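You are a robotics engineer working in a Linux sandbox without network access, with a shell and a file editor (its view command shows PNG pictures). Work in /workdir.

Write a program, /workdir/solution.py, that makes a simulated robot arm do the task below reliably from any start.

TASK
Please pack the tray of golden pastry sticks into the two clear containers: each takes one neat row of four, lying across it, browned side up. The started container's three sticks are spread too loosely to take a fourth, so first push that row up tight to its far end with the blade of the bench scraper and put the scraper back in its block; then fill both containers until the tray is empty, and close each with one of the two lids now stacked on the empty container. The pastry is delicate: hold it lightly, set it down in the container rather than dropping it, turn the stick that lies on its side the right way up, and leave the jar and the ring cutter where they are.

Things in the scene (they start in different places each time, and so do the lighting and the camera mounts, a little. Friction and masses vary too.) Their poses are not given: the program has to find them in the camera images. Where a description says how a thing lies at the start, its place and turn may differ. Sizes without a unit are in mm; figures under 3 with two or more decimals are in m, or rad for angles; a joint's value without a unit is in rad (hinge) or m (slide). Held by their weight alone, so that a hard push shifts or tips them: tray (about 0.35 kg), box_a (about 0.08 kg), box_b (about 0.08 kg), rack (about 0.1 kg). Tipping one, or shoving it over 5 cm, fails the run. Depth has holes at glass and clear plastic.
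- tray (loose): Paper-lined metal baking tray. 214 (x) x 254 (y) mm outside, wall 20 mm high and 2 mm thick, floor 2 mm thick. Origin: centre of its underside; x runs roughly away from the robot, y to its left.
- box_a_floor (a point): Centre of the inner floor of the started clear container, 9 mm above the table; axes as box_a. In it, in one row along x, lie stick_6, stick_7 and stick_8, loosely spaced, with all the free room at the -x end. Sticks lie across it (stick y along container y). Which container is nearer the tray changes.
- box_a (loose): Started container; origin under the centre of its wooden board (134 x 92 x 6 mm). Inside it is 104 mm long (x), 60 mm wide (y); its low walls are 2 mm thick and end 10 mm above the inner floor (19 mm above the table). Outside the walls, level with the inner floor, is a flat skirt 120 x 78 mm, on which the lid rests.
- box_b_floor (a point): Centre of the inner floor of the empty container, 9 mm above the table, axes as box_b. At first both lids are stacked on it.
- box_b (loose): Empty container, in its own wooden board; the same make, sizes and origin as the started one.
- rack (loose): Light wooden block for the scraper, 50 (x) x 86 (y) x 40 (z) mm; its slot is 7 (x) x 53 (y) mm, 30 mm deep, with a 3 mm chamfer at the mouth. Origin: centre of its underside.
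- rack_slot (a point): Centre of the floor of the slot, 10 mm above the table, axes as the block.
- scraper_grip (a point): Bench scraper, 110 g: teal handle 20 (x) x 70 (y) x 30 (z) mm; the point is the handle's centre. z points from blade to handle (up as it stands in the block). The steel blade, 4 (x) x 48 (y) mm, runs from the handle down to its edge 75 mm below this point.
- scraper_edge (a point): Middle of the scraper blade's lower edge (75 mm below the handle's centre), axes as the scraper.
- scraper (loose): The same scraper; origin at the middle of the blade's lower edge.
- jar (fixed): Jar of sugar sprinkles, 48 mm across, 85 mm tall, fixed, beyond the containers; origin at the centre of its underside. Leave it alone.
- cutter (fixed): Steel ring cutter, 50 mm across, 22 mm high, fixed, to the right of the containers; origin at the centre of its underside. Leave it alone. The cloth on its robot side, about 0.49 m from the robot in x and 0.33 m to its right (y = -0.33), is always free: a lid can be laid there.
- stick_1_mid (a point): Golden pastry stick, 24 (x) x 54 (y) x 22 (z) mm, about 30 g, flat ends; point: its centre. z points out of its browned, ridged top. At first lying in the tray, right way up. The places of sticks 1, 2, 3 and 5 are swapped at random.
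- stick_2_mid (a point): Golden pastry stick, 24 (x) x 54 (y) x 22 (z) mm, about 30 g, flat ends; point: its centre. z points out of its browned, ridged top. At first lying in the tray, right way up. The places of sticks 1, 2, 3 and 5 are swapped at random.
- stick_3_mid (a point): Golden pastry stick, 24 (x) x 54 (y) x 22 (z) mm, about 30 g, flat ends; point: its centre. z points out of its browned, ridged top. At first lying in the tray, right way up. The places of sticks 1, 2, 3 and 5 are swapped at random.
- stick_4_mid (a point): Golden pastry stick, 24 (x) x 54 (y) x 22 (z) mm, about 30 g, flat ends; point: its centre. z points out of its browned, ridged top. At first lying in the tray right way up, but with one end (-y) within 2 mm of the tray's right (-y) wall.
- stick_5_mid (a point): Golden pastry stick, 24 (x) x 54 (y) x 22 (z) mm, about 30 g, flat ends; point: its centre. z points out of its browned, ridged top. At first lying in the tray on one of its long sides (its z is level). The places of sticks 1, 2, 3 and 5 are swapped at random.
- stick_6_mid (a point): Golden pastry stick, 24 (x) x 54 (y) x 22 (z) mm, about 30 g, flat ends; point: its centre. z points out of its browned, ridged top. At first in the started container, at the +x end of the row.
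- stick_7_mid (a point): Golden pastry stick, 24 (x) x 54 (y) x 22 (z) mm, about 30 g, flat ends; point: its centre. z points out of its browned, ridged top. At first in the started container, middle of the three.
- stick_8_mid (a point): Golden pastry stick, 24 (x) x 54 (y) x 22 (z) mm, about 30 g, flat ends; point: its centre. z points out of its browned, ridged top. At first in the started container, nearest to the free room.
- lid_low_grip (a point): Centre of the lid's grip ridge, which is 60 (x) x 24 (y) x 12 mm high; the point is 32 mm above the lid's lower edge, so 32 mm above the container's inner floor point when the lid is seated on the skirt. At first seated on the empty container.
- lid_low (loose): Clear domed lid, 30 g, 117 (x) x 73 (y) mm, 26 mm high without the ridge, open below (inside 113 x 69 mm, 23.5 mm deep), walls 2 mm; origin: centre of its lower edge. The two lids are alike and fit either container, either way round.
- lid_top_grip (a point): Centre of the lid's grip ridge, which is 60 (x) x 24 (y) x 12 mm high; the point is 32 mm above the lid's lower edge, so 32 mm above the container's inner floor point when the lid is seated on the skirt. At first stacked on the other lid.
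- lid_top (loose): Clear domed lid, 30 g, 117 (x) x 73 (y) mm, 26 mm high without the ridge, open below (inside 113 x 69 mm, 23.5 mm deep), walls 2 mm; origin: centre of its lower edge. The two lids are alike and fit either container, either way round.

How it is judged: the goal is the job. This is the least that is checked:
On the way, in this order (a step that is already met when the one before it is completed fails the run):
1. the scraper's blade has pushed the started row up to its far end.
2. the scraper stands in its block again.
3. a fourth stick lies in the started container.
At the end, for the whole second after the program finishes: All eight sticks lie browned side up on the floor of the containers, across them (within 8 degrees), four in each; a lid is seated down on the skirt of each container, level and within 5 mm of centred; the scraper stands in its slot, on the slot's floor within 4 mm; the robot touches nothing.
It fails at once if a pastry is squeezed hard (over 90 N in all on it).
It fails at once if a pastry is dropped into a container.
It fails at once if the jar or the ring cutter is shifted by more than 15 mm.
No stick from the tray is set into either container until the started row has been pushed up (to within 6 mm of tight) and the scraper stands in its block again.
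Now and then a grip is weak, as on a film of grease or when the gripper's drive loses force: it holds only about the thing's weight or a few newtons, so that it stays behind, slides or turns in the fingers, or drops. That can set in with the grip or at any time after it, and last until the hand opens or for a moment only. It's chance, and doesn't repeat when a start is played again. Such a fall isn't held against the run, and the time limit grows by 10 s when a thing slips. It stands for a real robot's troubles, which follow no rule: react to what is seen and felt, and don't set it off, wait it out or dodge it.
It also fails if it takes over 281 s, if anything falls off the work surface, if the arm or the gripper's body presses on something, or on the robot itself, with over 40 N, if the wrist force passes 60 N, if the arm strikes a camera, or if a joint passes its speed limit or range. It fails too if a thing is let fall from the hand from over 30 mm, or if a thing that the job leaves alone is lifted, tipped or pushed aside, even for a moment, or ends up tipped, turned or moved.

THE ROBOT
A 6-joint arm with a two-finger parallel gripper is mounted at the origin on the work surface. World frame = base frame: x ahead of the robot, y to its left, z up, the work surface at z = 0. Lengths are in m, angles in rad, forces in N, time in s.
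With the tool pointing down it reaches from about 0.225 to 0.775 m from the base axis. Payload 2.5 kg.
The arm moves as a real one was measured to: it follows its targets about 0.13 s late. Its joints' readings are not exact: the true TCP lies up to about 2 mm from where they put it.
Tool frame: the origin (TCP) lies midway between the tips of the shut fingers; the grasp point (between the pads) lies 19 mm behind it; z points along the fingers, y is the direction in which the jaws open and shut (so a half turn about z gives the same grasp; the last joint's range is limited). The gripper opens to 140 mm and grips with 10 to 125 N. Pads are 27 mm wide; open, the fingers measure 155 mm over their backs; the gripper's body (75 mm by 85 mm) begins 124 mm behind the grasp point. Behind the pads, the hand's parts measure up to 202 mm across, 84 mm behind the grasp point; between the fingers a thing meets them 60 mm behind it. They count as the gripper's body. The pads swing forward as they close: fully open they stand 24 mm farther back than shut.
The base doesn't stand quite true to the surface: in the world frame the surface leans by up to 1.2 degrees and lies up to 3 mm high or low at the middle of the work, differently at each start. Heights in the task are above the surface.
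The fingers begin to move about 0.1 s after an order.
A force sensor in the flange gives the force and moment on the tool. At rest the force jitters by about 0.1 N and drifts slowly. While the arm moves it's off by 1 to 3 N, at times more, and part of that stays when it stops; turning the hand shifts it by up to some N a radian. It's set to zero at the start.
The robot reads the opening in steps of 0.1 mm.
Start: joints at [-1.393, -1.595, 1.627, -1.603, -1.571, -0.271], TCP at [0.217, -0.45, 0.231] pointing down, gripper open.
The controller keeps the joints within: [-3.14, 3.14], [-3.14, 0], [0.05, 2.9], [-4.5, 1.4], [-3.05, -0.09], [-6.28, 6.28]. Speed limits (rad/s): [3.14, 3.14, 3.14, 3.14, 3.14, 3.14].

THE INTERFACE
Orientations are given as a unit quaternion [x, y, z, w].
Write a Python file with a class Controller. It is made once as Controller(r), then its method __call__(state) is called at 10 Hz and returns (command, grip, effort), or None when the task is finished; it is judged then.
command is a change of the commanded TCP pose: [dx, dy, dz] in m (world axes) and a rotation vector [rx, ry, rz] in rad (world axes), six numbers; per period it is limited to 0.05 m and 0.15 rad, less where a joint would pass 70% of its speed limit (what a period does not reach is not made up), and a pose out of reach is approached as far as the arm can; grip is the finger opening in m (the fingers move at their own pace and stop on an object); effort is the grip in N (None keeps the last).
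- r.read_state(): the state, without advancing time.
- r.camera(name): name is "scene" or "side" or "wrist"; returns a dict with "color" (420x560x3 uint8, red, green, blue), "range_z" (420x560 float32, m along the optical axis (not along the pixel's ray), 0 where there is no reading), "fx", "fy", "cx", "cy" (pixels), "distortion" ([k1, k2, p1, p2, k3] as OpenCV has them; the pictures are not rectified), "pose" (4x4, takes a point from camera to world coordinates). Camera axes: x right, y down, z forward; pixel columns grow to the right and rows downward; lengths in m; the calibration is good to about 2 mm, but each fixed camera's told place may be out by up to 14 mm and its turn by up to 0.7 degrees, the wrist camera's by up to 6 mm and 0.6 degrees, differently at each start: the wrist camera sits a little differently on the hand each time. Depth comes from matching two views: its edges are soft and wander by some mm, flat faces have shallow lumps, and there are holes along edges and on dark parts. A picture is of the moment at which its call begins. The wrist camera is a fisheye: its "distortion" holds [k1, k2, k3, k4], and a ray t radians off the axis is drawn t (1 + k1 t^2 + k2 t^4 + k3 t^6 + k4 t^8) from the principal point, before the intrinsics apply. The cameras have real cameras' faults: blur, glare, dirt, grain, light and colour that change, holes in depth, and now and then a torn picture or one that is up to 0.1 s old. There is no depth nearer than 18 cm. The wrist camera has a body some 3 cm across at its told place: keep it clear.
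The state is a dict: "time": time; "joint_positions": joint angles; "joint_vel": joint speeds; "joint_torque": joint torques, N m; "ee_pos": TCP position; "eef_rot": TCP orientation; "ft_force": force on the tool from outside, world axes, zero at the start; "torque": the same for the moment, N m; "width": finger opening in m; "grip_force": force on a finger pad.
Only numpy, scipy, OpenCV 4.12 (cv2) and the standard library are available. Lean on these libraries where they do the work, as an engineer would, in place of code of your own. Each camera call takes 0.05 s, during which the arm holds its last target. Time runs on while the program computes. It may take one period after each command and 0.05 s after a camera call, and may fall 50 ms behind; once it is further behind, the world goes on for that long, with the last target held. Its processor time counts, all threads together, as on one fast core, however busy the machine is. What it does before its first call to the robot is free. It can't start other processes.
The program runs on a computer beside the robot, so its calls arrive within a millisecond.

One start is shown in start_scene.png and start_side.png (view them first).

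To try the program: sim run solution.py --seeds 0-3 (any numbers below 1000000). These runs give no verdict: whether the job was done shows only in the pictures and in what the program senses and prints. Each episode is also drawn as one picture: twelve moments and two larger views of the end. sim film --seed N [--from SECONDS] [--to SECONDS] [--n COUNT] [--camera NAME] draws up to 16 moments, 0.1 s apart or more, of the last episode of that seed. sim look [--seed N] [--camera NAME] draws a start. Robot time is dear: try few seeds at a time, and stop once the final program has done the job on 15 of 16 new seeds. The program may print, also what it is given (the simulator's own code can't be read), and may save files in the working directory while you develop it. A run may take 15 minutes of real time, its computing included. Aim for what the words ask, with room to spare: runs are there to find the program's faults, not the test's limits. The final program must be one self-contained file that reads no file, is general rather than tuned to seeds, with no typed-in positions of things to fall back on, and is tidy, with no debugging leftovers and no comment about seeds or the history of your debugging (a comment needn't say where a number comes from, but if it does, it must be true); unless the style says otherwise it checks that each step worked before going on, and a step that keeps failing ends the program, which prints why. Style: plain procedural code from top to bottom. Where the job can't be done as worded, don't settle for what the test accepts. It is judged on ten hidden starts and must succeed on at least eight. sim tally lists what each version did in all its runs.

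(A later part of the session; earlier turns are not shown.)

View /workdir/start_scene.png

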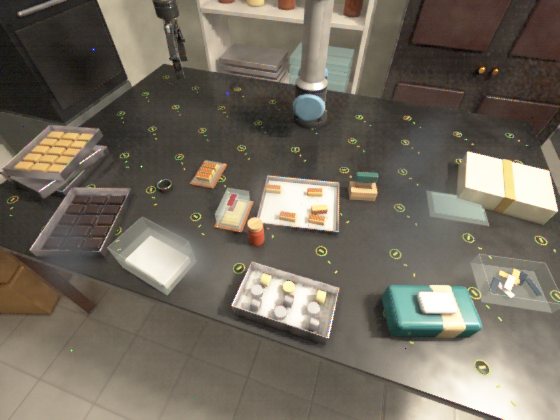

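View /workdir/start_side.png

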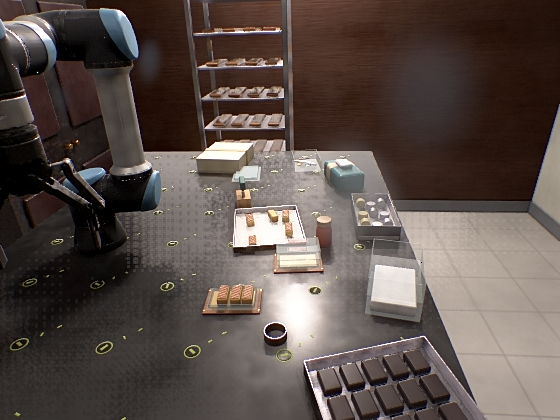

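View /workdir/pics/film_29_100.png

View /workdir/pics/film_29_101.png

View /workdir/pics/film_29_102.png

View /workdir/pics/film_29_103.png

```bash
cd /workdir && sed -n 480,900p solution.py
```

```bash
cd /workdir && sed -n 900,1340p solution.py
```

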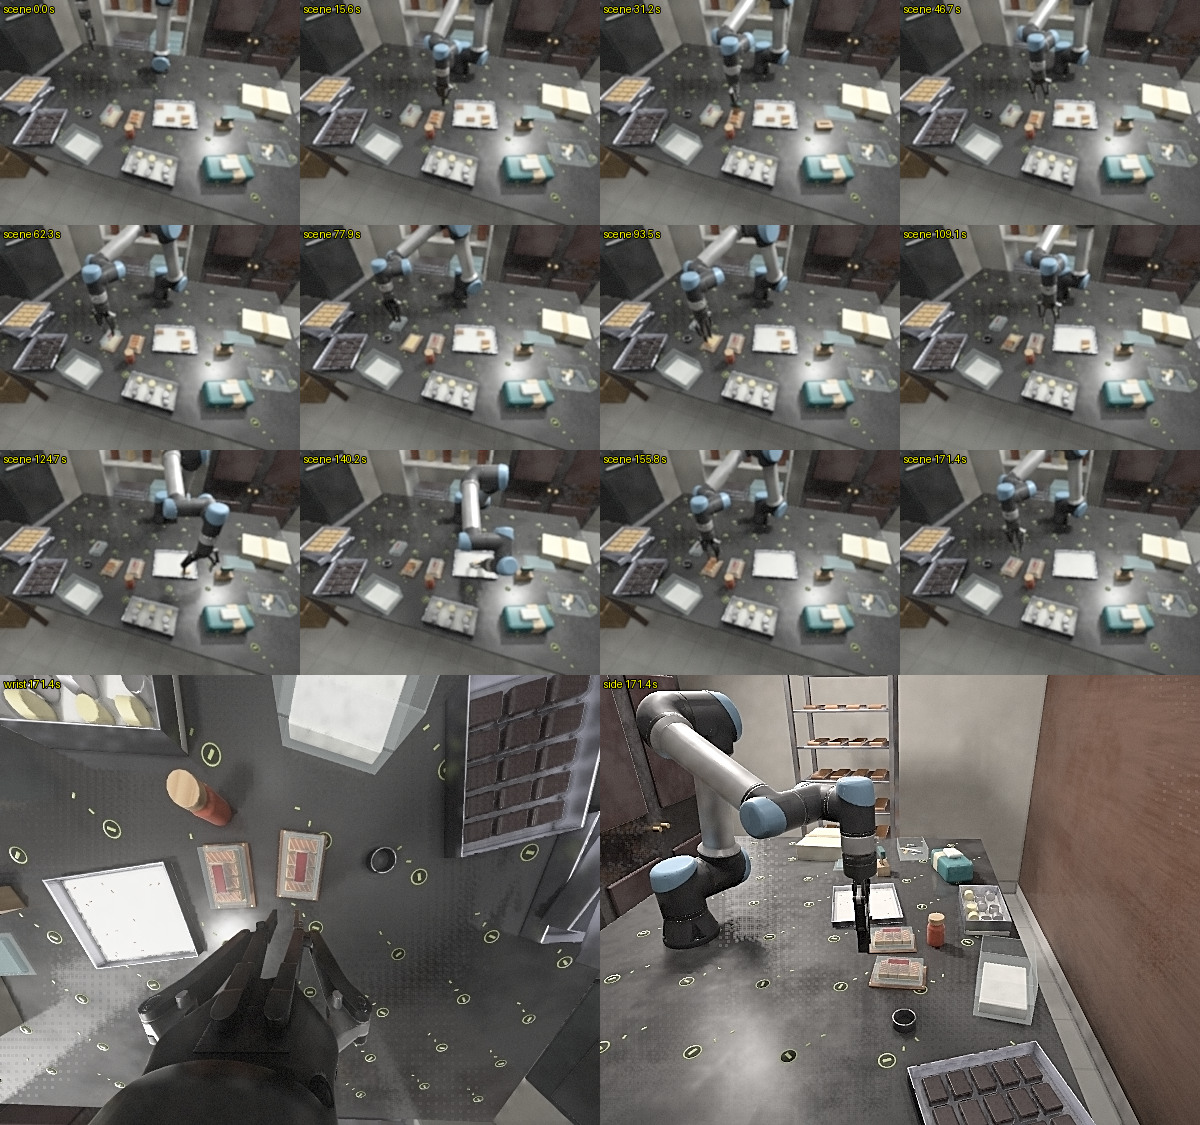

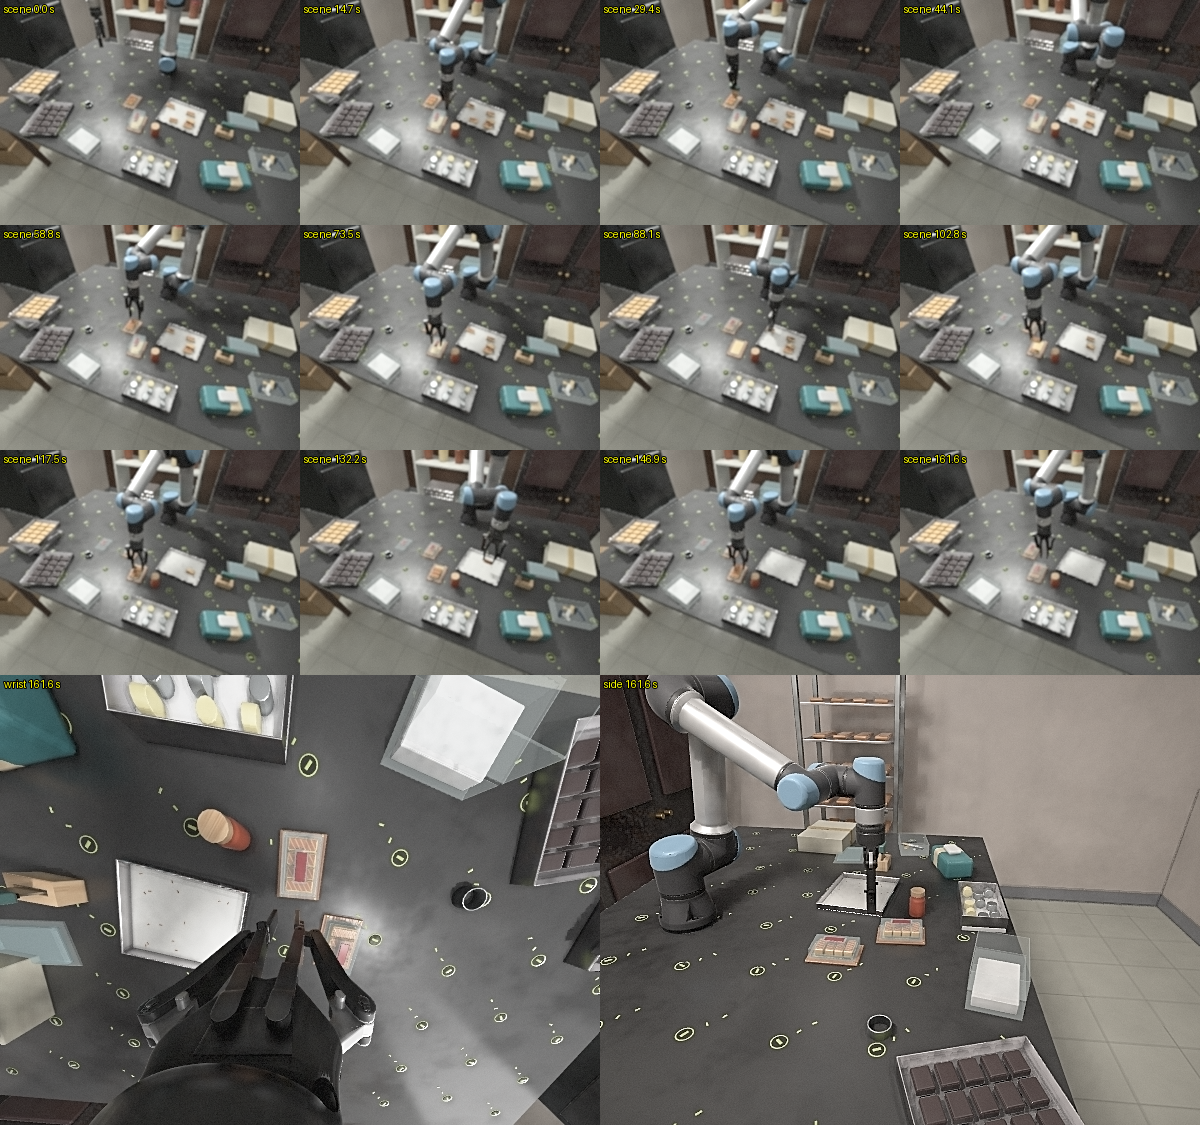

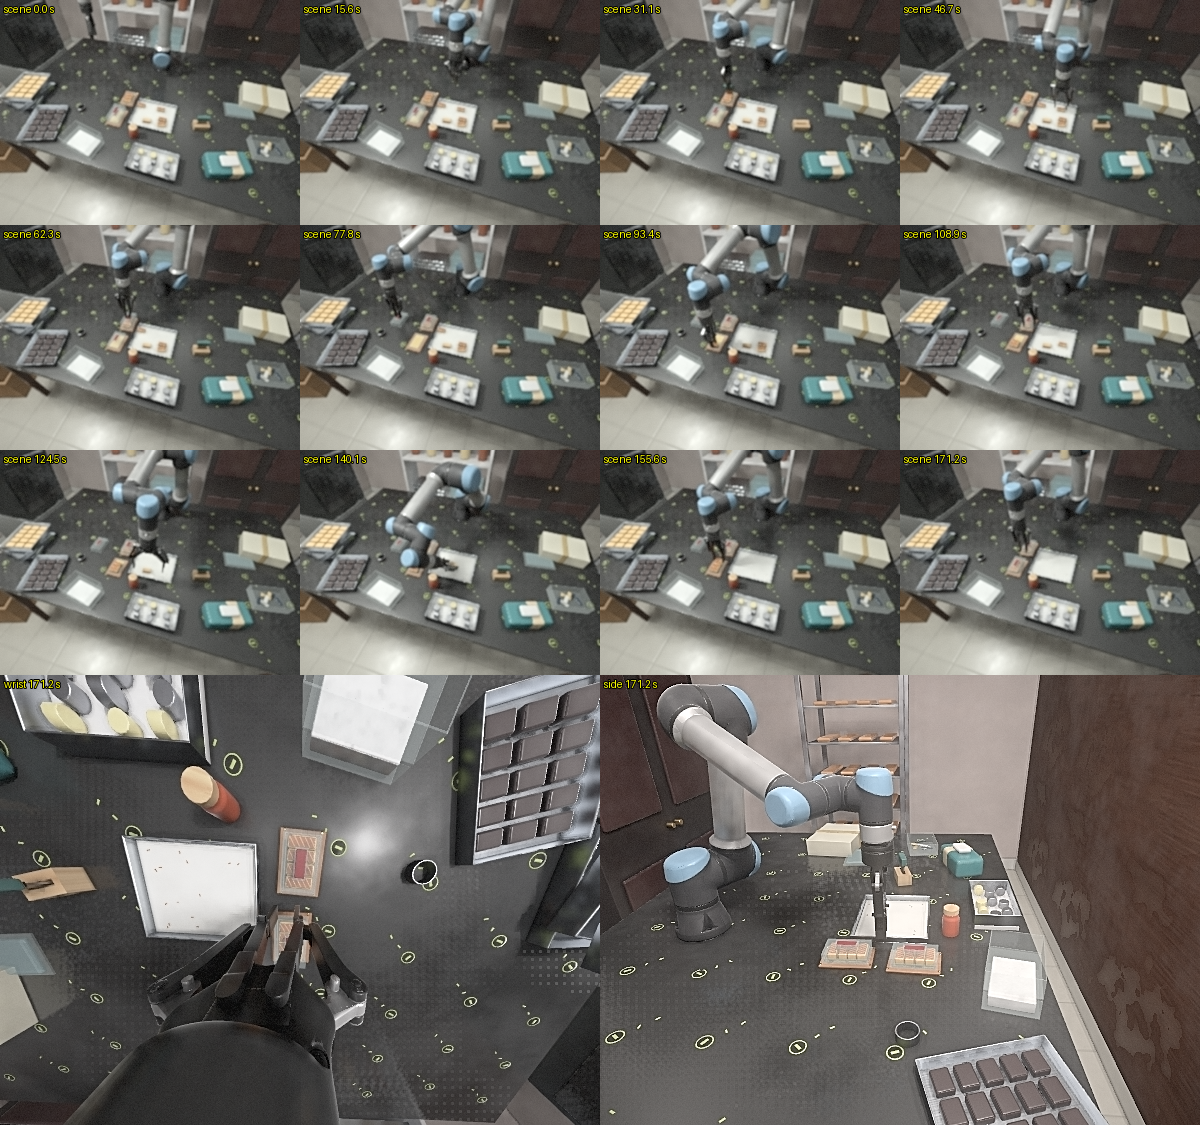

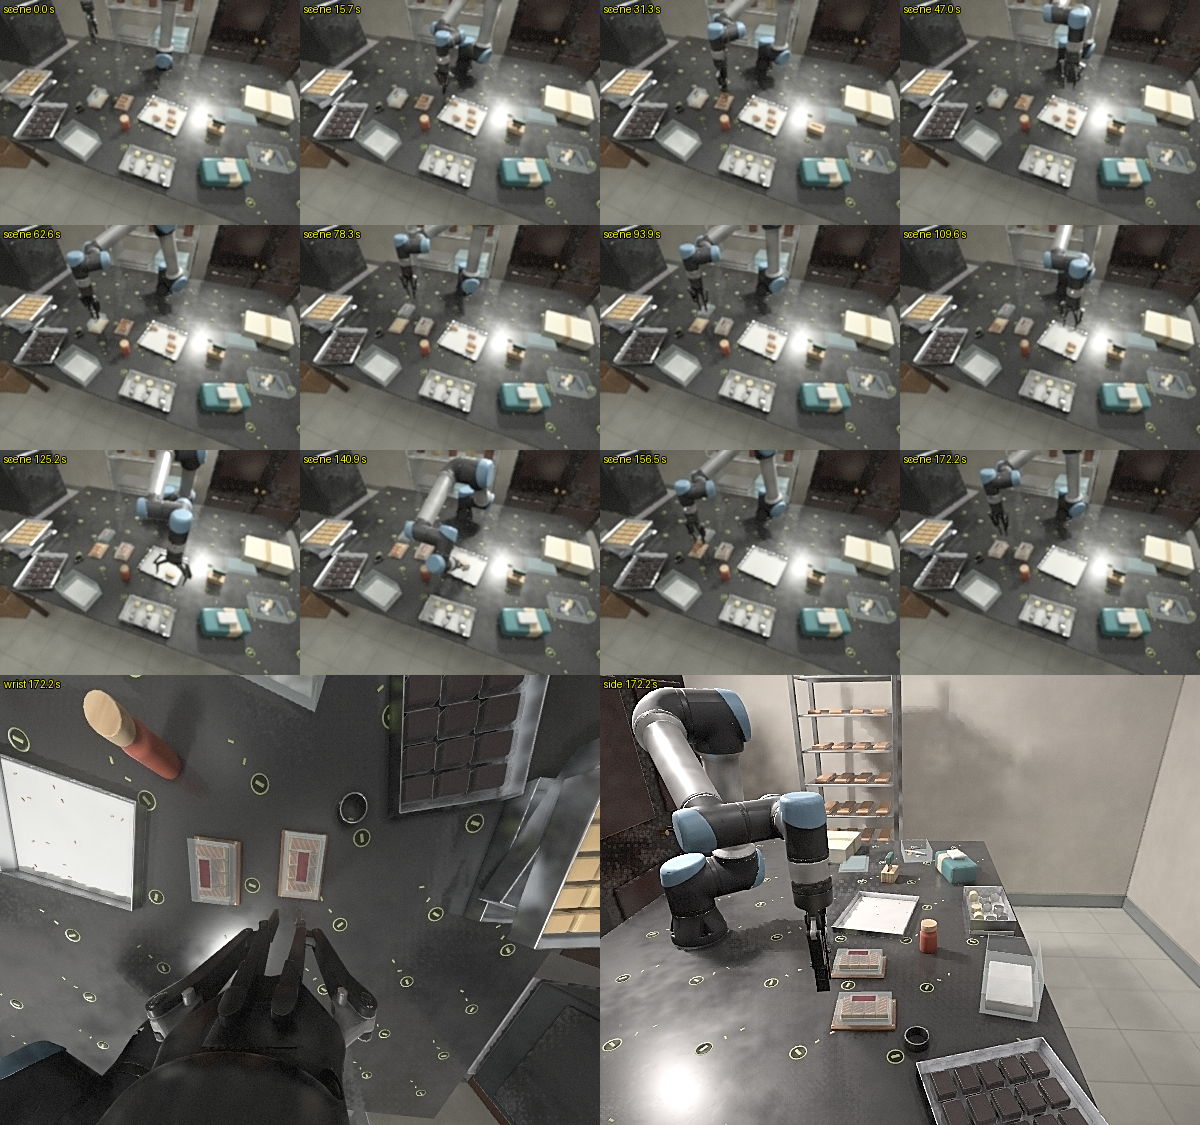

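```text
    local = inward(scraper.pose, scraper.points[:, :2])
    plane, _ = fit_plane(with_z(local, scraper.points[:, 2])[inside(local, size, -0.005) > 0.5], (0.02, 0.004, 0.002))
    scraper.slope, scraper.top = turned(plane[:2], scraper.pose[2]), plane[2]
    scraper.size = 2 * SCRAPER_H - HANDLE_H, HANDLE[1]      # room for the blade, on either side


def stripes(view, points):
    """How well a face, given by its points at FACE_GRID, shows the ridges of the browned top (0 to 1)."""
    shade = sample(view, view.color, points)[..., 1:].mean(axis=-1)
    shade = cv2.GaussianBlur(shade, (0, 0), 1) - cv2.GaussianBlur(shade, (0, 0), 4)
    waves = (np.exp(2j * np.pi * (FACE_GRID[..., 1] - slant * FACE_GRID[..., 0]) / STRIPE_PITCH)
             for slant in STRIPE_SLANT + np.array([-0.2, 0, 0.2]))
    return max(abs((shade * wave).mean()) for wave in waves) * np.sqrt(2) / np.hypot(shade.std(), 0.7)


def measure_stick(view, pose):
    """A stick's exact pose, the height and slope of its upper face, and whether that is browned."""
    near = view.points[view.valid & (np.abs(view.points[..., 0] - pose[0]) < 0.03)
                       & (np.abs(view.points[..., 1] - pose[1]) < 0.03)]
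    local = inward(pose, near[:, :2])
    middle = with_z(local, near[:, 2])[inside(local, STICK, -0.005) > 0.5]
    if len(middle) < 30:
        return None
    plane, _ = fit_plane(middle, (0.02, 0.004, 0.003))
    top, slope = plane[2], turned(plane[:2], pose[2])
    flat = norm(slope) < 0.15
    if flat:
        pose, _ = fit_rectangle(view, np.where(view.hole, 0, view.points[..., 2]), pose, top, STICK)
    face = with_z(outward(pose, FACE_GRID), top + FACE_GRID @ plane[:2])
    red, green, _ = sample(view, view.color, face).mean(axis=(0, 1))
    if red < green - 8:
        return None
    browned = stripes(view, face) > STRIPED
    # The brown patch has sharper edges than the depth picture, unless it is overexposed.
    if browned and flat and red < 235:
        refined, agreement = fit_rectangle(view, redness(view), pose, top, BROWN_PATCH, 0.003)
        pose = refined if agreement > 0.6 else pose
    return SimpleNamespace(pose=pose, size=STICK, top=top - STRIPE_H * browned, slope=slope, browned=browned)


def find_sticks(bot, view, radius):
    """The sticks around the point below the camera: stick-sized plateaus above all else."""
    window = tuple(slice(low, high) for low, high in zip(cells_of(view.camera[:2, 3] - radius),
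                                                         cells_of(view.camera[:2, 3] + radius)))
    xy, heights = MAP_XY[window], heights_seen(view)[window]
    others = cv2.dilate(height_map(bot, sticks=False)[window], np.ones((3, 3)))
    plateau = (heights > 0.016) & (heights > others + np.where(others > TRAY_RIM + 0.001, 0.006, 0.001))
    plateau &= (heights > cv2.dilate(heights, np.ones((5, 5))) - 0.007) & (heights < 0.1) & IN_REACH[window]
    sticks = []
    for blob in blobs(opened(plateau, 3), 120):
        rows, columns = np.nonzero(blob)
        crop = np.s_[rows.min():rows.max() + 1, columns.min():columns.max() + 1]
        left, kernels = blob[crop], STICK_KERNELS
        for box in bot.boxes:
            # Two sticks side by side make a square; in a container they more likely lie across it.
            if inside(inward(box.pose, xy[blob].mean(axis=0)), BOX_OUTSIDE):
                kernels = kernels + [(yaw, 1.1 * kernel) for yaw, kernel in STICK_KERNELS
                                     if abs(alike(yaw, box.pose[2]) - box.pose[2]) < 0.08]
        while left.sum() > 120:
            _, pose = best_match(left, xy[crop], kernels)
            covered = inside(inward(pose, xy[crop]), STICK) > 0.5
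            stick = measure_stick(view, pose) if (left & covered).sum() > 190 else None
            if stick is None:
                break
            sticks.append(stick)
            left = left & (inside(inward(stick.pose, xy[crop]), STICK) < 0.5)
    return sticks


def in_full_sight(view, xy, radius):
    """Whether a stick here would be near the middle of the view and clear of the fingers."""
    x, y, z = apply(inv(view.camera), np.r_[xy, STICK_H])
    return norm(xy - view.camera[:2, 3]) < radius and y / z < -0.06


def note_sticks(bot, view, radius=0.13):
    """Bring the list of sticks that are not yet packed up to date from a view."""
    packed = [stick for box in bot.boxes for stick in box.row]
    seen = [stick for stick in find_sticks(bot, view, radius + 0.04)
            if in_full_sight(view, stick.pose[:2], radius)
            and all(norm(stick.pose[:2] - p.pose[:2]) > 0.012 or stick.top > p.top + 0.008 for p in packed)]
    bot.loose = seen + [stick for stick in bot.loose if not in_full_sight(view, stick.pose[:2], radius - 0.005)
                        and all(norm(stick.pose[:2] - s.pose[:2]) > 0.015 for s in seen)]


def in_tray(bot, stick):
    return inside(inward(bot.tray, stick.pose[:2]), TRAY) > 0


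def in_box(box, stick):
    return inside(inward(box.pose, stick.pose[:2]), BOARD, 0.01) > 0


def find_tray(heights):
    """The tray, by its thin rim."""
    rim = (heights > 0.008) & (heights < 0.023) & IN_REACH
    rim &= ~opened(rim, 7)
    _, pose = best_match(rim[::2, ::2], MAP_XY[::2, ::2], RIM_KERNELS)

    def off_rim(pose, xy):
        return (np.abs(inward(pose, xy)) - np.array(TRAY) / 2).max(axis=-1) + 0.001

    xy = MAP_XY[rim][np.abs(off_rim(pose, MAP_XY[rim])) < 0.008]
    if len(xy) < sum(TRAY) * 2 / CELL:
        raise GiveUp("the tray is not to be seen")
    return least_squares(off_rim, pose, args=(xy,), loss="soft_l1", f_scale=0.002).x


def find_started_box(heights, views):
    """The open container, by its board; its x axis is set to point away from the free room."""
    low = (heights > 0.004) & (heights < 0.035) & IN_REACH
    _, pose = best_match(low[::2, ::2], MAP_XY[::2, ::2], BOARD_KERNELS)
    pose, agreement = max((measure_box(view, pose) for view in views), key=lambda found: found[1])
    row = footprint(pose, BOX_OUTSIDE) & (heights > BOX_RIM + 0.005)
    if agreement < 0.4 or not row.any():
        raise GiveUp("the started container is not to be seen")
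    if inward(pose, MAP_XY[row])[:, 0].mean() < 0:
        pose[2] = wrapped(pose[2] + np.pi)
    return pose


def find_lid_stack(heights, views):
    """The stacked lids: a label at their height, in the midst of clear plastic."""
    roof = BOX_FLOOR + 2 * LID_H

    def clear_share(pose):
        points = with_z(outward(pose, patch(LID[0] / 2, LID[1] / 2, CELL)), roof)
        return np.median([sample(view, view.hole, points).mean() for view in views])

    labels = blobs((np.abs(heights - (roof - LID_H + RIDGE_TOP)) < 0.005) & IN_REACH, 100)
    poses = [pose for pose, misfit in (as_rectangle(MAP_XY[blob], LABEL) for blob in labels) if misfit < 0.018]
    pose = max(poses, key=clear_share, default=None)
    if pose is None or clear_share(pose) < 0.6:
        raise GiveUp("the stacked lids are not to be seen")
    return pose


def find_layout(bot, views):
    """Find every thing in the survey, and keep the rest of the table as fixed heights."""
    maps = np.sort([heights_seen(view) for view in views], axis=0)
    count = (maps > -1).sum(axis=0)
    # In each cell, the median of the views that show it.
    heights = np.take_along_axis(maps, (len(views) - 1 - count // 2)[None], axis=0)[0].clip(0)

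    scrapers = [scraper for view in views if (scraper := find_scraper(view, IN_REACH)) and scraper.top > SCRAPER_H]
    if not scrapers:
        raise GiveUp("the scraper is not to be seen")
    bot.scraper = max(scrapers, key=lambda scraper: len(scraper.points))
    bot.rack, bot.tray = bot.scraper.pose, find_tray(heights)
    started, stack = find_started_box(heights, views), find_lid_stack(maps[-1], views)
    bot.boxes = [SimpleNamespace(pose=pose, row=[]) for pose in (started, stack)]
    bot.lids = [SimpleNamespace(pose=stack, size=LID, top=BOX_FLOOR + below + RIDGE_TOP) for below in (LID_H, 0)]

    heights[count == 0] = 0.008     # what no view shows does not count as free cloth
    for pose, size in ((bot.tray, TRAY), (bot.rack, RACK), (started, BOARD), (stack, BOARD)):
        heights[footprint(pose, size, 0.012)] = 0
    bot.fixed = cv2.dilate(heights * opened(heights > 0.006, 2), np.ones((3, 3)))
    for view in views:
        note_sticks(bot, view, 0.24)
    bot.loose = [stick for stick in bot.loose if in_tray(bot, stick) or in_box(bot.boxes[0], stick)]


# ------------------------------------------------------------------ calibration

def cloth_picture(bot, shot):
    """The bare cloth of one snapshot: its plane, some of its points, and its pattern on the map."""
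    view = make_view(bot, shot)
    low = view.valid & (np.abs(view.points[..., 2]) < 0.03)
    points = view.points[low][::40]
    plane, on = fit_plane(points, (0.03, 0.008, 0.004, 0.002, 0.002))
    points = apply(inv(view.camera), points[on][::6])
    height = apply(inv(plane_frame(*plane)), view.points)[..., 2]
    bare = cv2.medianBlur(np.uint8(low & (np.abs(height) < 0.004)), 5)
    view.camera = inv(plane_frame(*plane)) @ view.camera
    grid = with_z(MAP_XY, 0.0)
    gray = sample(view, view.color[..., :2].mean(axis=-1), grid)
    usable = (sample(view, bare, grid) > 0.99) & (norm(MAP_XY - view.camera[:2, 3], axis=-1) < view.camera[2, 3])
    return SimpleNamespace(told=shot.told, camera=view.camera, plane=plane, points=points,
                           pattern=cv2.GaussianBlur(gray, (0, 0), 0.8) - cv2.GaussianBlur(gray, (0, 0), 4),
                           usable=cv2.erode(np.uint8(usable), np.ones((19, 19)), borderValue=0) > 0)


def matched_marks(first, second):
    """Marks on the cloth that two pictures both show, as points in each camera's axes."""
    half, slide, pairs = 9, 11, []
    energy = cv2.GaussianBlur(first.pattern ** 2, (0, 0), 4)
    peaks = (energy == cv2.dilate(energy, np.ones((15, 15)))) & first.usable & second.usable
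    for i, j in np.argwhere(peaks):
        mark = cv2.getRectSubPix(first.pattern, (2 * half + 1,) * 2, (float(j), float(i)))
        area = cv2.getRectSubPix(second.pattern, (2 * (half + slide) + 1,) * 2, (float(j), float(i)))
        score = cv2.matchTemplate(area, mark, cv2.TM_CCOEFF_NORMED)
        u, v = np.unravel_index(score.argmax(), score.shape)
        if score[u, v] > 0.8 and 0 < min(u, v) and max(u, v) < 2 * slide:
            fine = [(a - c) / (2 * (a - 2 * b + c)) for a, b, c in (score[u - 1:u + 2, v], score[u, v - 1:v + 2])]
            moved = MAP_XY[i, j] + (np.array([u, v]) - slide + fine) * CELL
            pairs.append([apply(inv(first.camera), np.r_[MAP_XY[i, j], 0]), apply(inv(second.camera), np.r_[moved, 0])])
    return np.array(pairs)


def calibrate(bot, shots):
    """Solve for the camera's true mount, its depth scale and the table's plane.

    They are right when all snapshots agree on where the cloth and its marks are.  The
    mount's offset along the fingers cannot be seen this way; touch_table() measures it.
    """
    pictures = [cloth_picture(bot, shot) for shot in shots]
    matches = [(i, j, matched_marks(pictures[i], pictures[j])) for i, j in combinations(range(len(shots)), 2)]
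    matches = [match for match in matches if len(match[2])]
    if sum(len(match[2]) for match in matches) < 12:
        raise GiveUp("too few marks on the cloth to calibrate the camera")

    def on_cloth(camera, points):
        rays = points @ camera[:3, :3].T
        return camera[:2, 3] - rays[:, :2] * camera[2, 3] / rays[:, 2:]

    def residuals(x):
        mount_fix = rigid(Rotation.from_rotvec(x[3:6]), x[:3])
        cameras = [inv(plane_frame(*x[7:])) @ picture.told @ mount_fix for picture in pictures]
        marks = [(on_cloth(cameras[i], pairs[:, 0]) - on_cloth(cameras[j], pairs[:, 1])).ravel() / 0.0004
                 for i, j, pairs in matches]
        depths = [apply(camera, np.float64(picture.points) * (1 + x[6]))[:, 2] / 0.003
                  for camera, picture in zip(cameras, pictures)]
        return np.concatenate(marks + depths + [x[:7] / 0.01])

    x = least_squares(residuals, np.r_[np.zeros(7), pictures[0].plane], loss="soft_l1", x_scale=0.001).x
    bot.mount_fix = rigid(Rotation.from_rotvec(x[3:6]), x[:3])
    bot.depth_scale, bot.table = 1 + x[6], plane_frame(*x[7:])
    bot.hand[:3] = apply(inv(bot.table), bot.target[:3, 3])


def touch_table(bot):
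    """Touch the cloth with the shut fingers, and correct all heights by what is felt."""
    spot = free_spot(height_map(bot), WORK_MIDDLE, 0.07)
    bot.width = 0
    yield from travel(bot, hand_pose(spot, 0.012, bot.hand[3]))
    felt = yield from feel_down(bot, 0.012, 0.024)
    if felt is None:
        raise GiveUp("the table is not where the camera shows it")
    bot.table = bot.table @ plane_frame(0, 0, felt)
    bot.mount_fix = inv(bot.told_mount) @ plane_frame(0, 0, -felt) @ bot.told_mount @ bot.mount_fix
    bot.hand[2] -= felt


def survey(bot):
    """Look over the table with the hand turned several ways, calibrate, and find the things."""
    shots = []
    bot.width = 0
    for x, y, yaw in SURVEY:
        yield from glide(bot, [(hand_pose([x, y], SURVEY_Z, np.radians(yaw)), FAST)])
        yield from settle(bot)
        shots.append(snapshot(bot))
    bot.told_mount = inv(shots[-1].tool) @ shots[-1].told
    calibrate(bot, shots)
    find_layout(bot, [make_view(bot, shot) for shot in shots])
    yield from touch_table(bot)


# ------------------------------------------------------------------ moving

def position(bot):
    return apply(inv(bot.table), np.array(bot.state["ee_pos"], float))


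def shifted(hand, dz):
    return hand + [0, 0, dz, 0, 0, 0]


def leans(hand):
    return norm(hand[4:]) > 0.2


def part_with(bot):
    """Note that the held thing has left the hand, and that it must be about here."""
    thing, here = bot.held, position(bot)
    thing.pose = np.r_[here[:2], thing.pose[2] + bot.hand[3] - bot.grip.hand[3]]
    thing.top, thing.slope = thing.top + here[2] - bot.grip.hand[2], np.zeros(2)
    bot.held = None


def step(bot, hand):
    """Command a hand pose for one period, and check that what is held is still there."""
    target = bot.table @ hand_matrix(hand)
    turn = Rotation.from_matrix(target[:3, :3] @ bot.target[:3, :3].T).as_rotvec()
    command = np.r_[target[:3, 3] - bot.target[:3, 3], turn]
    bot.hand, bot.target = np.array(hand, float), target
    yield command, bot.width, bot.effort
    if bot.held is not None and bot.state["width"] < bot.width + 0.004:
        part_with(bot)
        yield from step(bot, shifted(bot.hand, 0.006))
        raise Setback("it slipped out of the fingers")


def wait(bot, periods):
    for _ in range(periods):
        yield from step(bot, bot.hand)


def settle(bot):
    """Wait for the arm and the fingers to catch up, and make up any motion that the arm left out."""
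    for _ in range(3):
        yield from wait(bot, 2)
        for _ in range(8):
            fingers_done = bot.held is not None or abs(bot.state["width"] - bot.width) < 0.002
            if fingers_done and np.abs(bot.state["joint_vel"]).max() < 0.006:
                break
            yield from wait(bot, 1)
        actual = tool_matrix(bot.state)
        if np.abs(actual - bot.target)[:3, 3].max() < 0.0007 and np.abs(actual - bot.target).max() < 0.005:
            return
        bot.target = actual
    raise Setback("the arm does not reach its target")


def glide(bot, legs):
    """Follow straight legs, each a hand pose and a speed, with rounded corners; back off from a bump."""
    poses, times = [bot.hand], [0.0]
    for pose, speed in legs:
        change = np.array(pose) - poses[-1]
        times.append(times[-1] + max(np.hypot(norm(change[:3]) / speed, norm(change[3:] / TURN)), 0.001))
        poses.append(np.array(pose, float))
    ticks = np.linspace(0, times[-1], int(np.ceil(times[-1] / PERIOD)) + 1)
    path = np.array([np.interp(ticks, times, column) for column in np.array(poses).T]).T
    path = uniform_filter1d(np.vstack([path, path[-1]]), 3, axis=0, mode="nearest")
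    force = np.array(bot.state["ft_force"])
    for index, pose in enumerate(path):
        yield from step(bot, pose)
        if index > 1 and norm(bot.state["ft_force"] - force) > BUMP:
            for earlier in path[max(index - 4, 0):index - 1][::-1]:
                yield from step(bot, earlier)
            raise Setback("the hand bumped into something")


def travel_height(bot, start, end):
    """The height at which the hand and its load clear all between two hand poses."""
    corridor = np.zeros(MAP_SHAPE, np.uint8)
    ends = [tuple(int(c) for c in cells_of(hand[:2]))[::-1] for hand in (start, end)]
    cv2.line(corridor, *ends, 1, int((max(bot.width, bot.state["width"], 0.12) + 0.04) / CELL))
    hang = bot.grip.hang if bot.held is not None else 0
    return height_map(bot)[corridor > 0].max() + hang + (0.045 if leans(start) or leans(end) else 0.02)


def travel(bot, goal, stay_high=False):
    """Go up, across and down to a hand pose, or with `stay_high` only as far down as is clear."""
    start, goal = bot.hand, np.array(goal, float)
    safe = travel_height(bot, start, goal)
    if stay_high:
        goal[2] = max(goal[2], travel_height(bot, goal, goal))
    above_start, above_goal = shifted(start, max(safe - start[2], 0)), shifted(goal, max(safe - goal[2], 0))
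    legs = [(above_start, RISE), (above_goal, FAST), (goal, RISE)]
    # A leaning hand may skirt the arm's limits on the way, so it has to arrive before it goes down.
    for part in (legs[:2], legs[2:]) if leans(goal) else (legs,):
        yield from glide(bot, part)
        yield from settle(bot)


def feel_down(bot, expected, beyond):
    """Sink, slowest near the expected height, until contact; return its height, or None if `beyond` it."""
    rest, lowest = bot.state["ft_force"][2], expected - beyond
    while bot.hand[2] > lowest + 1e-6:
        speed = TOUCH if beyond and bot.hand[2] < expected + 0.003 else CREEP
        yield from step(bot, shifted(bot.hand, -min(speed * PERIOD, bot.hand[2] - lowest)))
        if bot.state["ft_force"][2] - rest > CONTACT:
            felt = position(bot)[2] + 0.0002
            yield from step(bot, shifted(bot.hand, felt - bot.hand[2]))
            yield from wait(bot, 2)
            return felt
    yield from wait(bot, 1)
    return None


def look_from_above(bot, xy, yaw, z=LOOK_Z):
    """Put the camera straight over a place and take a view."""
    offset = hand_matrix(hand_pose([0, 0], 0, yaw)) @ bot.told_mount[:, 3]
    yield from travel(bot, hand_pose(xy[:2] - offset[:2], z, yaw), stay_high=True)
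    return make_view(bot, snapshot(bot))


def make_grip(hand, span, depth, hang, gap=GAP, **more):
    """A way to hold a thing `span` wide, which reaches `depth` up between the fingers and `hang` below the TCP.

    A stick's grip also has the pads' `offset` from its middle.  The scraper's has the hand's `lean`
    that stands it upright (None if it is only carried flat) and how far its edge is then `ahead`.
    """
    return SimpleNamespace(hand=np.array(hand, float), span=span, depth=depth, hang=hang, gap=gap, **more)


def pick(bot, thing, grip, effort):
    """Feel down around a thing, close on it gently, check the opening and lift it a little."""
    bot.width, bot.effort = grip.span + grip.gap, effort
    yield from travel(bot, shifted(grip.hand, grip.depth + 0.005))
    felt = yield from feel_down(bot, grip.hand[2], 0)
    if felt is not None:
        if felt > grip.hand[2] + 0.004:
            raise Setback("the fingers came down on something")
        grip.hang += felt + 0.001 - grip.hand[2]
        grip.hand[2] = felt + 0.001
        yield from glide(bot, [(grip.hand, CREEP)])
    while bot.width > grip.span - 0.015:
        bot.width = max(bot.width - 0.008, 0)
        yield from wait(bot, 1)
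    yield from wait(bot, 2)
    if abs(bot.state["width"] - grip.span) > 0.008:
        bot.width = grip.span + grip.gap
        yield from wait(bot, 4)
        raise Setback("the fingers did not close on it as they should")
    bot.held, bot.grip = thing, grip
    yield from glide(bot, [(shifted(grip.hand, 0.012), NEAR)])


def release(bot, gap=0.008):
    part_with(bot)
    bot.width = bot.state["width"] + gap
    yield from wait(bot, 3)
    yield from glide(bot, [(shifted(bot.hand, 0.012), NEAR)])


def set_down(bot, hand):
    """Set what is held down on open ground, where `hand` should just bring it into contact."""
    yield from travel(bot, shifted(hand, 0.015))
    yield from feel_down(bot, hand[2], 0.015)
    yield from release(bot)
```

```text
    yield from release(bot)


def leaning_hands(maps, centre, towards, span):
    """The hand poses with room that lean in the direction `towards`, the jaws square to that."""
    hands = [hand_pose(centre, centre[2], wrapped(heading), tilt)
             for heading, tilt in ((towards, FLIP), (towards + np.pi, -FLIP))]
    return [hand for hand in hands if reachable(shifted(hand, 0.1)) and can_grip(maps, hand, span)]


def leaning_directions(maps, centre, span):
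    return [towards for towards in np.radians(np.arange(0, 360, 15)) if leaning_hands(maps, centre, towards, span)]


def least_swing(heading, directions):
    """The turn that brings a heading well within the nearest stretch of the directions."""
    if not directions:
        raise GiveUp("there is no room to lean the hand")
    swings = wrapped(np.array(directions) - heading)
    return np.median(swings[np.abs(swings - swings[np.abs(swings).argmin()]) < 0.7])


def persist(bot, what, action, *arguments):
    """Run a step until it works, and give up if it keeps failing."""
    for _ in range(TRIES):
        try:
            return (yield from action(bot, *arguments))
        except Setback as setback:
            print(f"{bot.state['time']:.0f} s, {what}: {setback}")
            reason = setback
    raise GiveUp(f"{what} keeps failing: {reason}")


# ------------------------------------------------------------------ the containers

def slack(box, stick, index):
    """How far a stick lies short of its place in a tight row."""
    return BOX_END - (index + 0.5) * STICK[0] - inward(box.pose, stick.pose[:2])[0]


def row_start(box):
    """Where along a container its free room ends."""
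    if not box.row:
        return BOX_END
    last = box.row[-1].pose
    askew = max(abs(alike(last[2], box.pose[2]) - box.pose[2]) - 0.04, 0)
    return inward(box.pose, last[:2])[0] - STICK[0] / 2 - askew * STICK[1] / 2


def lies_well(box, stick, degrees):
    x, y = inward(box.pose, stick.pose[:2])
    return (stick.browned and abs(x) < BOX_END and abs(y) < 0.005 and level(stick)
            and abs(stick.top - BOX_FLOOR - STICK_H) < 0.003
            and abs(alike(stick.pose[2], box.pose[2]) - box.pose[2]) < np.radians(degrees))


def inspect_box(bot, box, yaw, degrees=7):
    """Measure an open container and its row, far end first: the sticks that lie across it within `degrees`."""
    view = yield from look_from_above(bot, box.pose, yaw + ASKEW)
    pose, agreement = measure_box(view, box.pose)
    if agreement < 0.5:
        raise Setback("the container is not where it was")
    box.pose, box.row = pose, []
    note_sticks(bot, view)
    box.row = sorted((s for s in bot.loose if lies_well(box, s, degrees)), key=lambda s: slack(box, s, 0))
    bot.loose = [s for s in bot.loose if not lies_well(box, s, degrees)]
    return view


# ------------------------------------------------------------------ the scraper

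def jaws_along(pose):
    """The hand's heading at which its jaws open along a thing's x axis."""
    return alike(pose[2] + np.pi / 2, np.pi / 2)


def inspect_rack(bot):
    view = yield from look_from_above(bot, bot.rack, jaws_along(bot.rack), 0.12)
    pose, _ = fit_rectangle(view, warmth(view), bot.rack, RACK_H, RACK, 0.015)
    pose, agreement = fit_rectangle(view, warmth(view), pose, RACK_H, RACK)
    if agreement < 0.4:
        raise Setback("the scraper's block is not where it was")
    bot.rack = pose
    return view


def scraper_stands(bot):
    """Look whether the scraper stands on the floor of its slot."""
    view = yield from inspect_rack(bot)
    scraper = find_scraper(view, footprint(bot.rack, RACK, 0.02))
    if scraper is None:
        return False
    bot.scraper = scraper
    return abs(scraper.top - SLOT_FLOOR - SCRAPER_H) < 0.004 and norm(scraper.pose[:2] - bot.rack[:2]) < 0.014


def blade_at(bot, xy, z, yaw):
    """The hand pose that holds the scraper upright with its edge at a place."""
    return hand_pose(xy - turned([bot.grip.ahead, 0], yaw), z + bot.grip.hang, yaw, bot.grip.lean)


def grip_handle(bot, hand):
    grip = make_grip(hand, HANDLE[0], HANDLE_DEPTH, SCRAPER_H - HANDLE_DEPTH, gap=0.032, ahead=0, lean=0)
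    yield from pick(bot, bot.scraper, grip, SCRAPER_GRIP)


def take_scraper(bot):
    """Grip the handle over the middle of the slot, which also stands the blade upright."""
    middle = outward(bot.rack, [0, inward(bot.rack, bot.scraper.pose[:2])[1]])
    yield from grip_handle(bot, hand_pose(middle, SLOT_FLOOR + SCRAPER_H - HANDLE_DEPTH, jaws_along(bot.rack)))


def inspect_fallen_scraper(bot):
    """Find the scraper where it lies; its x axis is set to point from the blade to the handle."""
    for z in (SURVEY_Z, LOOK_Z):
        view = yield from look_from_above(bot, bot.scraper.pose, 0, z)
        scraper = find_scraper(view, IN_REACH & (bot.fixed < 0.012))
        if scraper is None:
            raise Setback("the scraper is not to be seen")
        bot.scraper = scraper
    measure_fallen_scraper(bot, view)


def pick_up_scraper(bot):
    """Pick up the dropped scraper; if it lies flat, by the handle's ends with a leaning hand, to stand it up."""
    for _ in range(3):
        yield from inspect_fallen_scraper(bot)
        scraper, maps = bot.scraper, grip_maps(bot, bot.scraper)
        if scraper.on_edge:
            return (yield from grip_handle(bot, hand_on(scraper, jaws_along(scraper.pose), HANDLE_DEPTH)))
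        heading, (thickness, length) = scraper.pose[2], HANDLE
        square = hand_on(scraper, alike(heading, 0), thickness / 2)
        hands = leaning_hands(maps, square[:3], heading, length) if level(scraper) else []
        if hands:
            hand = min(hands, key=lambda hand: abs(hand[3]))
            grip = make_grip(hand, length, thickness, SCRAPER_H - HANDLE_H / 2, ahead=0, lean=-hand[4])
            return (yield from pick(bot, scraper, grip, SCRAPER_GRIP))
        # It lies askew or hemmed in, so first lay it flat on open cloth.
        spot = free_spot(maps[0], square[:2], 0.11)
        swing = least_swing(heading, leaning_directions(maps, np.r_[spot, thickness / 2], length))
        yield from pick(bot, scraper, make_grip(square, length, thickness / 2, thickness, lean=None), SCRAPER_GRIP)
        yield from set_down(bot, hand_pose(spot, thickness / 2 + 0.002, wrapped(square[3] + swing)))
    raise Setback("the fallen scraper cannot be gripped")


def insert_scraper(bot):
    """Lower the blade into the slot, feeling for it to either side if it lands on the block."""
    if bot.grip.span == HANDLE[1]:
        yaw = alike(bot.rack[2], 0 if bot.grip.lean < 0 else np.pi)
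    else:
        measure_held_scraper(bot, (yield from inspect_rack(bot)))
        yaw = jaws_along(bot.rack)
    for aside in (0, -0.004, 0.004, -0.008, 0.008):
        hand = blade_at(bot, outward(bot.rack, [aside, 0]), SLOT_FLOOR, yaw)
        yield from travel(bot, shifted(hand, RACK_H - SLOT_FLOOR + 0.006))
        felt = yield from feel_down(bot, hand[2], 0.003)
        if felt is None or felt < hand[2] + 0.018:
            return (yield from release(bot, 0.03))
    raise Setback("the blade does not find the slot")


def stow_scraper(bot):
    """See to it that the scraper stands in its block."""
    for _ in range(3):
        if bot.held is not None and bot.grip.lean is None:
            spot = free_spot(height_map(bot), bot.hand[:2], 0.11)
            yield from set_down(bot, hand_pose(spot, HANDLE[0] / 2, bot.hand[3]))
        if bot.held is None:
            if (yield from scraper_stands(bot)):
                return
            yield from pick_up_scraper(bot)
        yield from insert_scraper(bot)
    raise Setback("the scraper does not stand in its block")


def push_row(bot, box):
    """Lower the blade into the free room and push the row up to the far end."""
    yaw = jaws_along(box.pose)

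    def hand_at(x, height):
        return blade_at(bot, outward(box.pose, [x, 0]), BOX_FLOOR + height, yaw)

    entry, end = (row_start(box) - BOX_END) / 2, BOX_END - len(box.row) * STICK[0] - BLADE_THICKNESS / 2 + 0.001
    yield from travel(bot, hand_at(entry, STICK_H + 0.006))
    floor = hand_at(entry, 0)[2]
    felt = yield from feel_down(bot, floor, 0.002)
    if felt is not None and felt > floor + 0.005:
        raise Setback("the blade came down on something")
    height = 0.0025 + (felt - floor if felt is not None else 0)
    yield from glide(bot, [(hand_at(entry, height), CREEP), (hand_at(end, height), CREEP)])
    yield from wait(bot, 2)
    yield from glide(bot, [(hand_at(end - 0.005, height), NEAR)])


def tighten_row(bot, box):
    """Push the started row with the scraper until it is seen to be tight."""
    if bot.held is None or bot.grip.span != HANDLE[0]:
        yield from stow_scraper(bot)
        yield from take_scraper(bot)
    for _ in range(TRIES):
        view = yield from inspect_box(bot, box, jaws_along(box.pose), 25)
        measure_held_scraper(bot, view)
        if len(box.row) != ROW - 1:
            raise Setback(f"the started container shows a row of {len(box.row)}")
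        if slack(box, box.row[-1], ROW - 2) < 0.003:
            return
        yield from push_row(bot, box)
    raise GiveUp("the started row does not close up")


# ------------------------------------------------------------------ the sticks

def upright_grip(bot, stick, yaw):
    """The best grip from above that has room, by the ends if it lies level; None if there is none."""
    maps = grip_maps(bot, stick)
    by_ends = [(alike(stick.pose[2], yaw), STICK[1], offset) for offset in (PAD_OFFSET, 0.003, -0.007, 0.007)]
    across = [(alike(stick.pose[2] + np.pi / 2, yaw + np.pi / 2), STICK[0], offset)
              for offset in (0, 0.008, -0.008, 0.016, -0.016)]
    for heading, span, offset in (by_ends + across) if level(stick) else (across + by_ends):
        below = GRIP_DEPTH + pad_retreat(span)
        hand = hand_on(stick, heading, below, offset)
        if can_grip(maps, hand, span):
            return make_grip(hand, span, GRIP_DEPTH, (STICK_H if stick.browned else STICK[0]) - below, offset=offset)
    return None


def packing_grip(bot, box, stick):
    """The grip with which a stick can go into the container as it lies; None if there is none."""
    grip = upright_grip(bot, stick, box.pose[2]) if stick.browned and level(stick) else None
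    # Fingers on a stick's long sides have room only in an empty container.
    return grip if grip and (grip.offset == PAD_OFFSET or grip.offset == 0 and not box.row) else None


def tray_spot(bot, stick):
    return free_spot(height_map(bot, without=stick), bot.tray[:2], 0.07, footprint(bot.tray, TRAY))


def move_to_tray(bot, stick, swing=None):
    """Move a stick to a roomy part of the tray, turning it by `swing`, or else square to the tray."""
    grip = upright_grip(bot, stick, 0)
    if grip is None:
        raise Setback("there is no room for the fingers around a stick")
    if swing is None:
        swing = alike(bot.tray[2], stick.pose[2]) - stick.pose[2]
    yield from pick(bot, stick, grip, STICK_GRIP)
    yield from set_down(bot, hand_pose(tray_spot(bot, stick), TRAY_FLOOR + grip.hang, wrapped(grip.hand[3] + swing)))


def find_browned_side(bot, stick):
    """Look at one long side, between the open fingers, and give the heading of the browned one."""
    pose = np.r_[stick.pose[:2], alike(stick.pose[2], 0)]
    bot.width = 0.14
    view = yield from look_from_above(bot, outward(pose, [0.155, 0]), pose[2])
    side = np.stack([np.full(FACE_GRID.shape[:2], STICK_H / 2), FACE_GRID[..., 1]], axis=-1)
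    points = with_z(outward(pose, side), stick.top - STICK[0] / 2 - FACE_GRID[..., 0])
    return pose[2] if stripes(view, points) > STRIPED else pose[2] + np.pi


def turn_over(bot, stick):
    """Give a stick a quarter turn about its length: grip it leaning one way, lay it leaning the other."""
    browned_side = yield from find_browned_side(bot, stick)
    maps, length = grip_maps(bot, stick), STICK[1]
    centre = np.r_[stick.pose[:2], stick.top - STICK_H / 2]
    landing = np.r_[tray_spot(bot, stick), TRAY_FLOOR + STICK_H / 2 + 0.001]
    directions = leaning_directions(maps, landing, length)
    lays = [hand for towards in directions for hand in leaning_hands(maps, landing, towards, length)]
    plans = [(hand, lay) for hand in leaning_hands(maps, centre, browned_side, length)
             for lay in lays if hand[4] != lay[4]]
    if not plans:
        return (yield from move_to_tray(bot, stick, least_swing(browned_side, directions)))
    hand, lay = min(plans, key=lambda p: abs(p[0][3] - bot.hand[3]) + abs(p[1][3] - p[0][3]) + abs(p[1][3]))
    yield from pick(bot, stick, make_grip(hand, length, 0.02, 0.014), STICK_GRIP)
    yield from set_down(bot, lay)


def pack(bot, box, stick, grip):
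    """Lower a stick into the container clear of the row, slide it up to the row and set it down."""
    count = len(box.row) + 1
    entry = max(row_start(box) - STICK[0] / 2 - 0.005, (row_start(box) - BOX_END) / 2)
    place = max(entry, BOX_END - (count - 0.5) * STICK[0] - 0.0007 * count)
    yaw = box.pose[2] + (np.pi / 2 if grip.span == STICK[0] else 0)

    def hand_at(x, height):
        return hand_pose(outward(box.pose, [x, 0]) + turned([grip.offset, 0], yaw), BOX_FLOOR + grip.hang + height, yaw)

    yield from pick(bot, stick, grip, STICK_GRIP)
    yield from travel(bot, hand_at(entry, STICK_H + 0.005))
    floor = hand_at(entry, 0)[2]
    felt = yield from feel_down(bot, floor + 0.0025, 0)
    if felt is not None and felt > floor + 0.007:
        raise Setback("the stick came down on something")
    yield from glide(bot, [(hand_at(place, bot.hand[2] - floor + (0 if felt is None else 0.001)), CREEP)])
    # In a weak grip the stick slides up the pads unfelt; past the floor's height it is down either way.
    yield from feel_down(bot, floor, 0.0015)
    yield from release(bot)


def search_for_sticks(bot):
    """Look over the table until all the sticks are accounted for."""
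    for place in [bot.tray, bot.hand] + [box.pose for box in bot.boxes] + [WORK_MIDDLE]:
        if len(bot.loose) + sum(len(box.row) for box in bot.boxes) >= ROW * len(bot.boxes):
            return
        view = yield from look_from_above(bot, place, 0, SURVEY_Z)
        note_sticks(bot, view, 0.22)


def astray(bot, stick):
    """Whether a stick lies anywhere but flat on the tray's floor."""
    return stick.top > 0.029 or norm(stick.slope) > 0.15 or not in_tray(bot, stick)


def next_stick(bot, box):
    """Look closely at the stick to handle next: the topmost stray, or else the one that is least trouble."""
    def rank(stick):
        if astray(bot, stick):
            return 0, -stick.top
        grip = packing_grip(bot, box, stick)
        return 1, grip is None, not stick.browned, grip.span if grip else 0, norm(stick.pose[:2] - box.pose[:2])

    for _ in range(TRIES):
        yield from search_for_sticks(bot)
        if not bot.loose:
            break
        place = min(bot.loose, key=rank).pose
        note_sticks(bot, (yield from look_from_above(bot, place, alike(place[2], box.pose[2]))))
        stick = min(bot.loose, key=lambda s: norm(s.pose[:2] - place[:2]), default=None)
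        if stick is not None and norm(stick.pose[:2] - place[:2]) < 0.02:
            return stick
    raise Setback("a stick is not to be found")


def add_stick(bot, box):
    """Bring a container one stick nearer to its full row; return whether it has that already."""
    if bot.held is not None:
        yield from set_down(bot, hand_pose(tray_spot(bot, None), TRAY_FLOOR + bot.grip.hang, *bot.hand[3:]))
    yield from inspect_box(bot, box, box.pose[2])
    if len(box.row) == ROW and not any(in_box(box, stick) for stick in bot.loose):
        return True
    # A stick that lies too far from the row would leave no room for the last one, so it is laid anew.
    while 0 < len(box.row) < ROW and slack(box, box.row[-1], len(box.row) - 1) > 0.0045:
        bot.loose.append(box.row.pop())
    for _ in range(2 * TRIES):
        stick = yield from next_stick(bot, box)
        grip = packing_grip(bot, box, stick)
        if grip and len(box.row) < ROW and not any(in_box(box, s) for s in bot.loose if s is not stick):
            yield from pack(bot, box, stick, grip)
            return False
        came_from_box = in_box(box, stick)
        yield from (move_to_tray if stick.browned or astray(bot, stick) else turn_over)(bot, stick)
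        if came_from_box:
            return False
    raise GiveUp("a stick cannot be brought to lie browned side up")


def fill(bot, box):
    for _ in range(ROW + 2 * TRIES):
        if (yield from persist(bot, "packing a stick", add_stick, box)):
            return
    raise GiveUp("a container does not get its row of four")


# ------------------------------------------------------------------ the lids

def inspect_lid(bot, lid):
    """Measure a lid from straight above, seeking it about where it was last seen or lost."""
    others = [other for other in bot.lids if other is not lid]
    for z in (LOOK_Z, SURVEY_Z, LOOK_Z):
        place = lid.pose
        view = yield from look_from_above(bot, place, alike(place[2], 0) + ASKEW, z)
        seen = [found for found in find_lids(view)
                if all(norm(found.pose[:2] - o.pose[:2]) > 0.02 or abs(found.top - o.top) > 0.01 for o in others)]
        if seen:
            found = min(seen, key=lambda found: norm(found.pose[:2] - place[:2]))
            lid.pose, lid.top, lid.slope = found.pose, found.top, found.slope
            if norm(lid.pose[:2] - place[:2]) < 0.025:
                return
    raise Setback("a lid is not to be seen")


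def pick_lid(bot, lid):
    hand = hand_on(lid, alike(lid.pose[2], 0), GRIP_DEPTH)
    yield from pick(bot, lid, make_grip(hand, RIDGE[1], GRIP_DEPTH, RIDGE_TOP - GRIP_DEPTH, gap=0.024), LID_GRIP)


def lies_on(lid, box):
    corners = outward(lid.pose, patch(LID[0] / 2, LID[1] / 2, 0.005))
    return inside(inward(box.pose, corners), SKIRT).any()


def seated(lid, box):
    return (norm(lid.pose[:2] - box.pose[:2]) < 0.004 and level(lid)
            and abs(lid.top - BOX_FLOOR - RIDGE_TOP) < 0.003)


def lay_lid_aside(bot, lid, box):
    """See to it that a lid lies flat on the cloth, clear of a container."""
    for _ in range(3):
        if bot.held is None:
            yield from inspect_lid(bot, lid)
            if lid.top < RIDGE_TOP + 0.003 and level(lid) and not lies_on(lid, box):
                return
            yield from pick_lid(bot, lid)
        yield from set_down(bot, hand_pose(free_spot(height_map(bot), LID_PARK, 0.08), bot.grip.hang, 0))
    raise Setback("a lid does not lie flat on the cloth")


def cover(bot, lid, box):
    """Put a lid on a full container, and see that it is seated."""
    if bot.held is None:
        yield from inspect_lid(bot, lid)
        if seated(lid, box):
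            return
    if bot.held is not None or not level(lid) or lies_on(lid, box):
        # The lid is askew, and may have upset the container: start afresh.
        yield from lay_lid_aside(bot, lid, box)
        yield from fill(bot, box)
    yield from pick_lid(bot, lid)
    skirt = BOX_FLOOR + bot.grip.hang
    yield from travel(bot, hand_pose(box.pose, skirt + STICK_H + 0.006, alike(box.pose[2], 0)))
    felt = yield from feel_down(bot, skirt, 0.0015)
    if felt is not None and felt > skirt + 0.007:
        raise Setback("the lid did not go down onto the skirt")
    yield from release(bot)
    yield from inspect_lid(bot, lid)
    if not seated(lid, box):
        raise Setback("the lid is not seated")


# ------------------------------------------------------------------ the job

def job(bot):
    try:
        yield from survey(bot)
        (started, empty), (top_lid, low_lid) = bot.boxes, bot.lids
        yield from persist(bot, "pushing the row up", tighten_row, started)
        yield from persist(bot, "putting the scraper back", stow_scraper)
        yield from fill(bot, started)
        yield from persist(bot, "closing the started container", cover, top_lid, started)
        yield from persist(bot, "taking the second lid off", lay_lid_aside, low_lid, empty)
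        yield from fill(bot, empty)
        yield from persist(bot, "closing the second container", cover, low_lid, empty)
```

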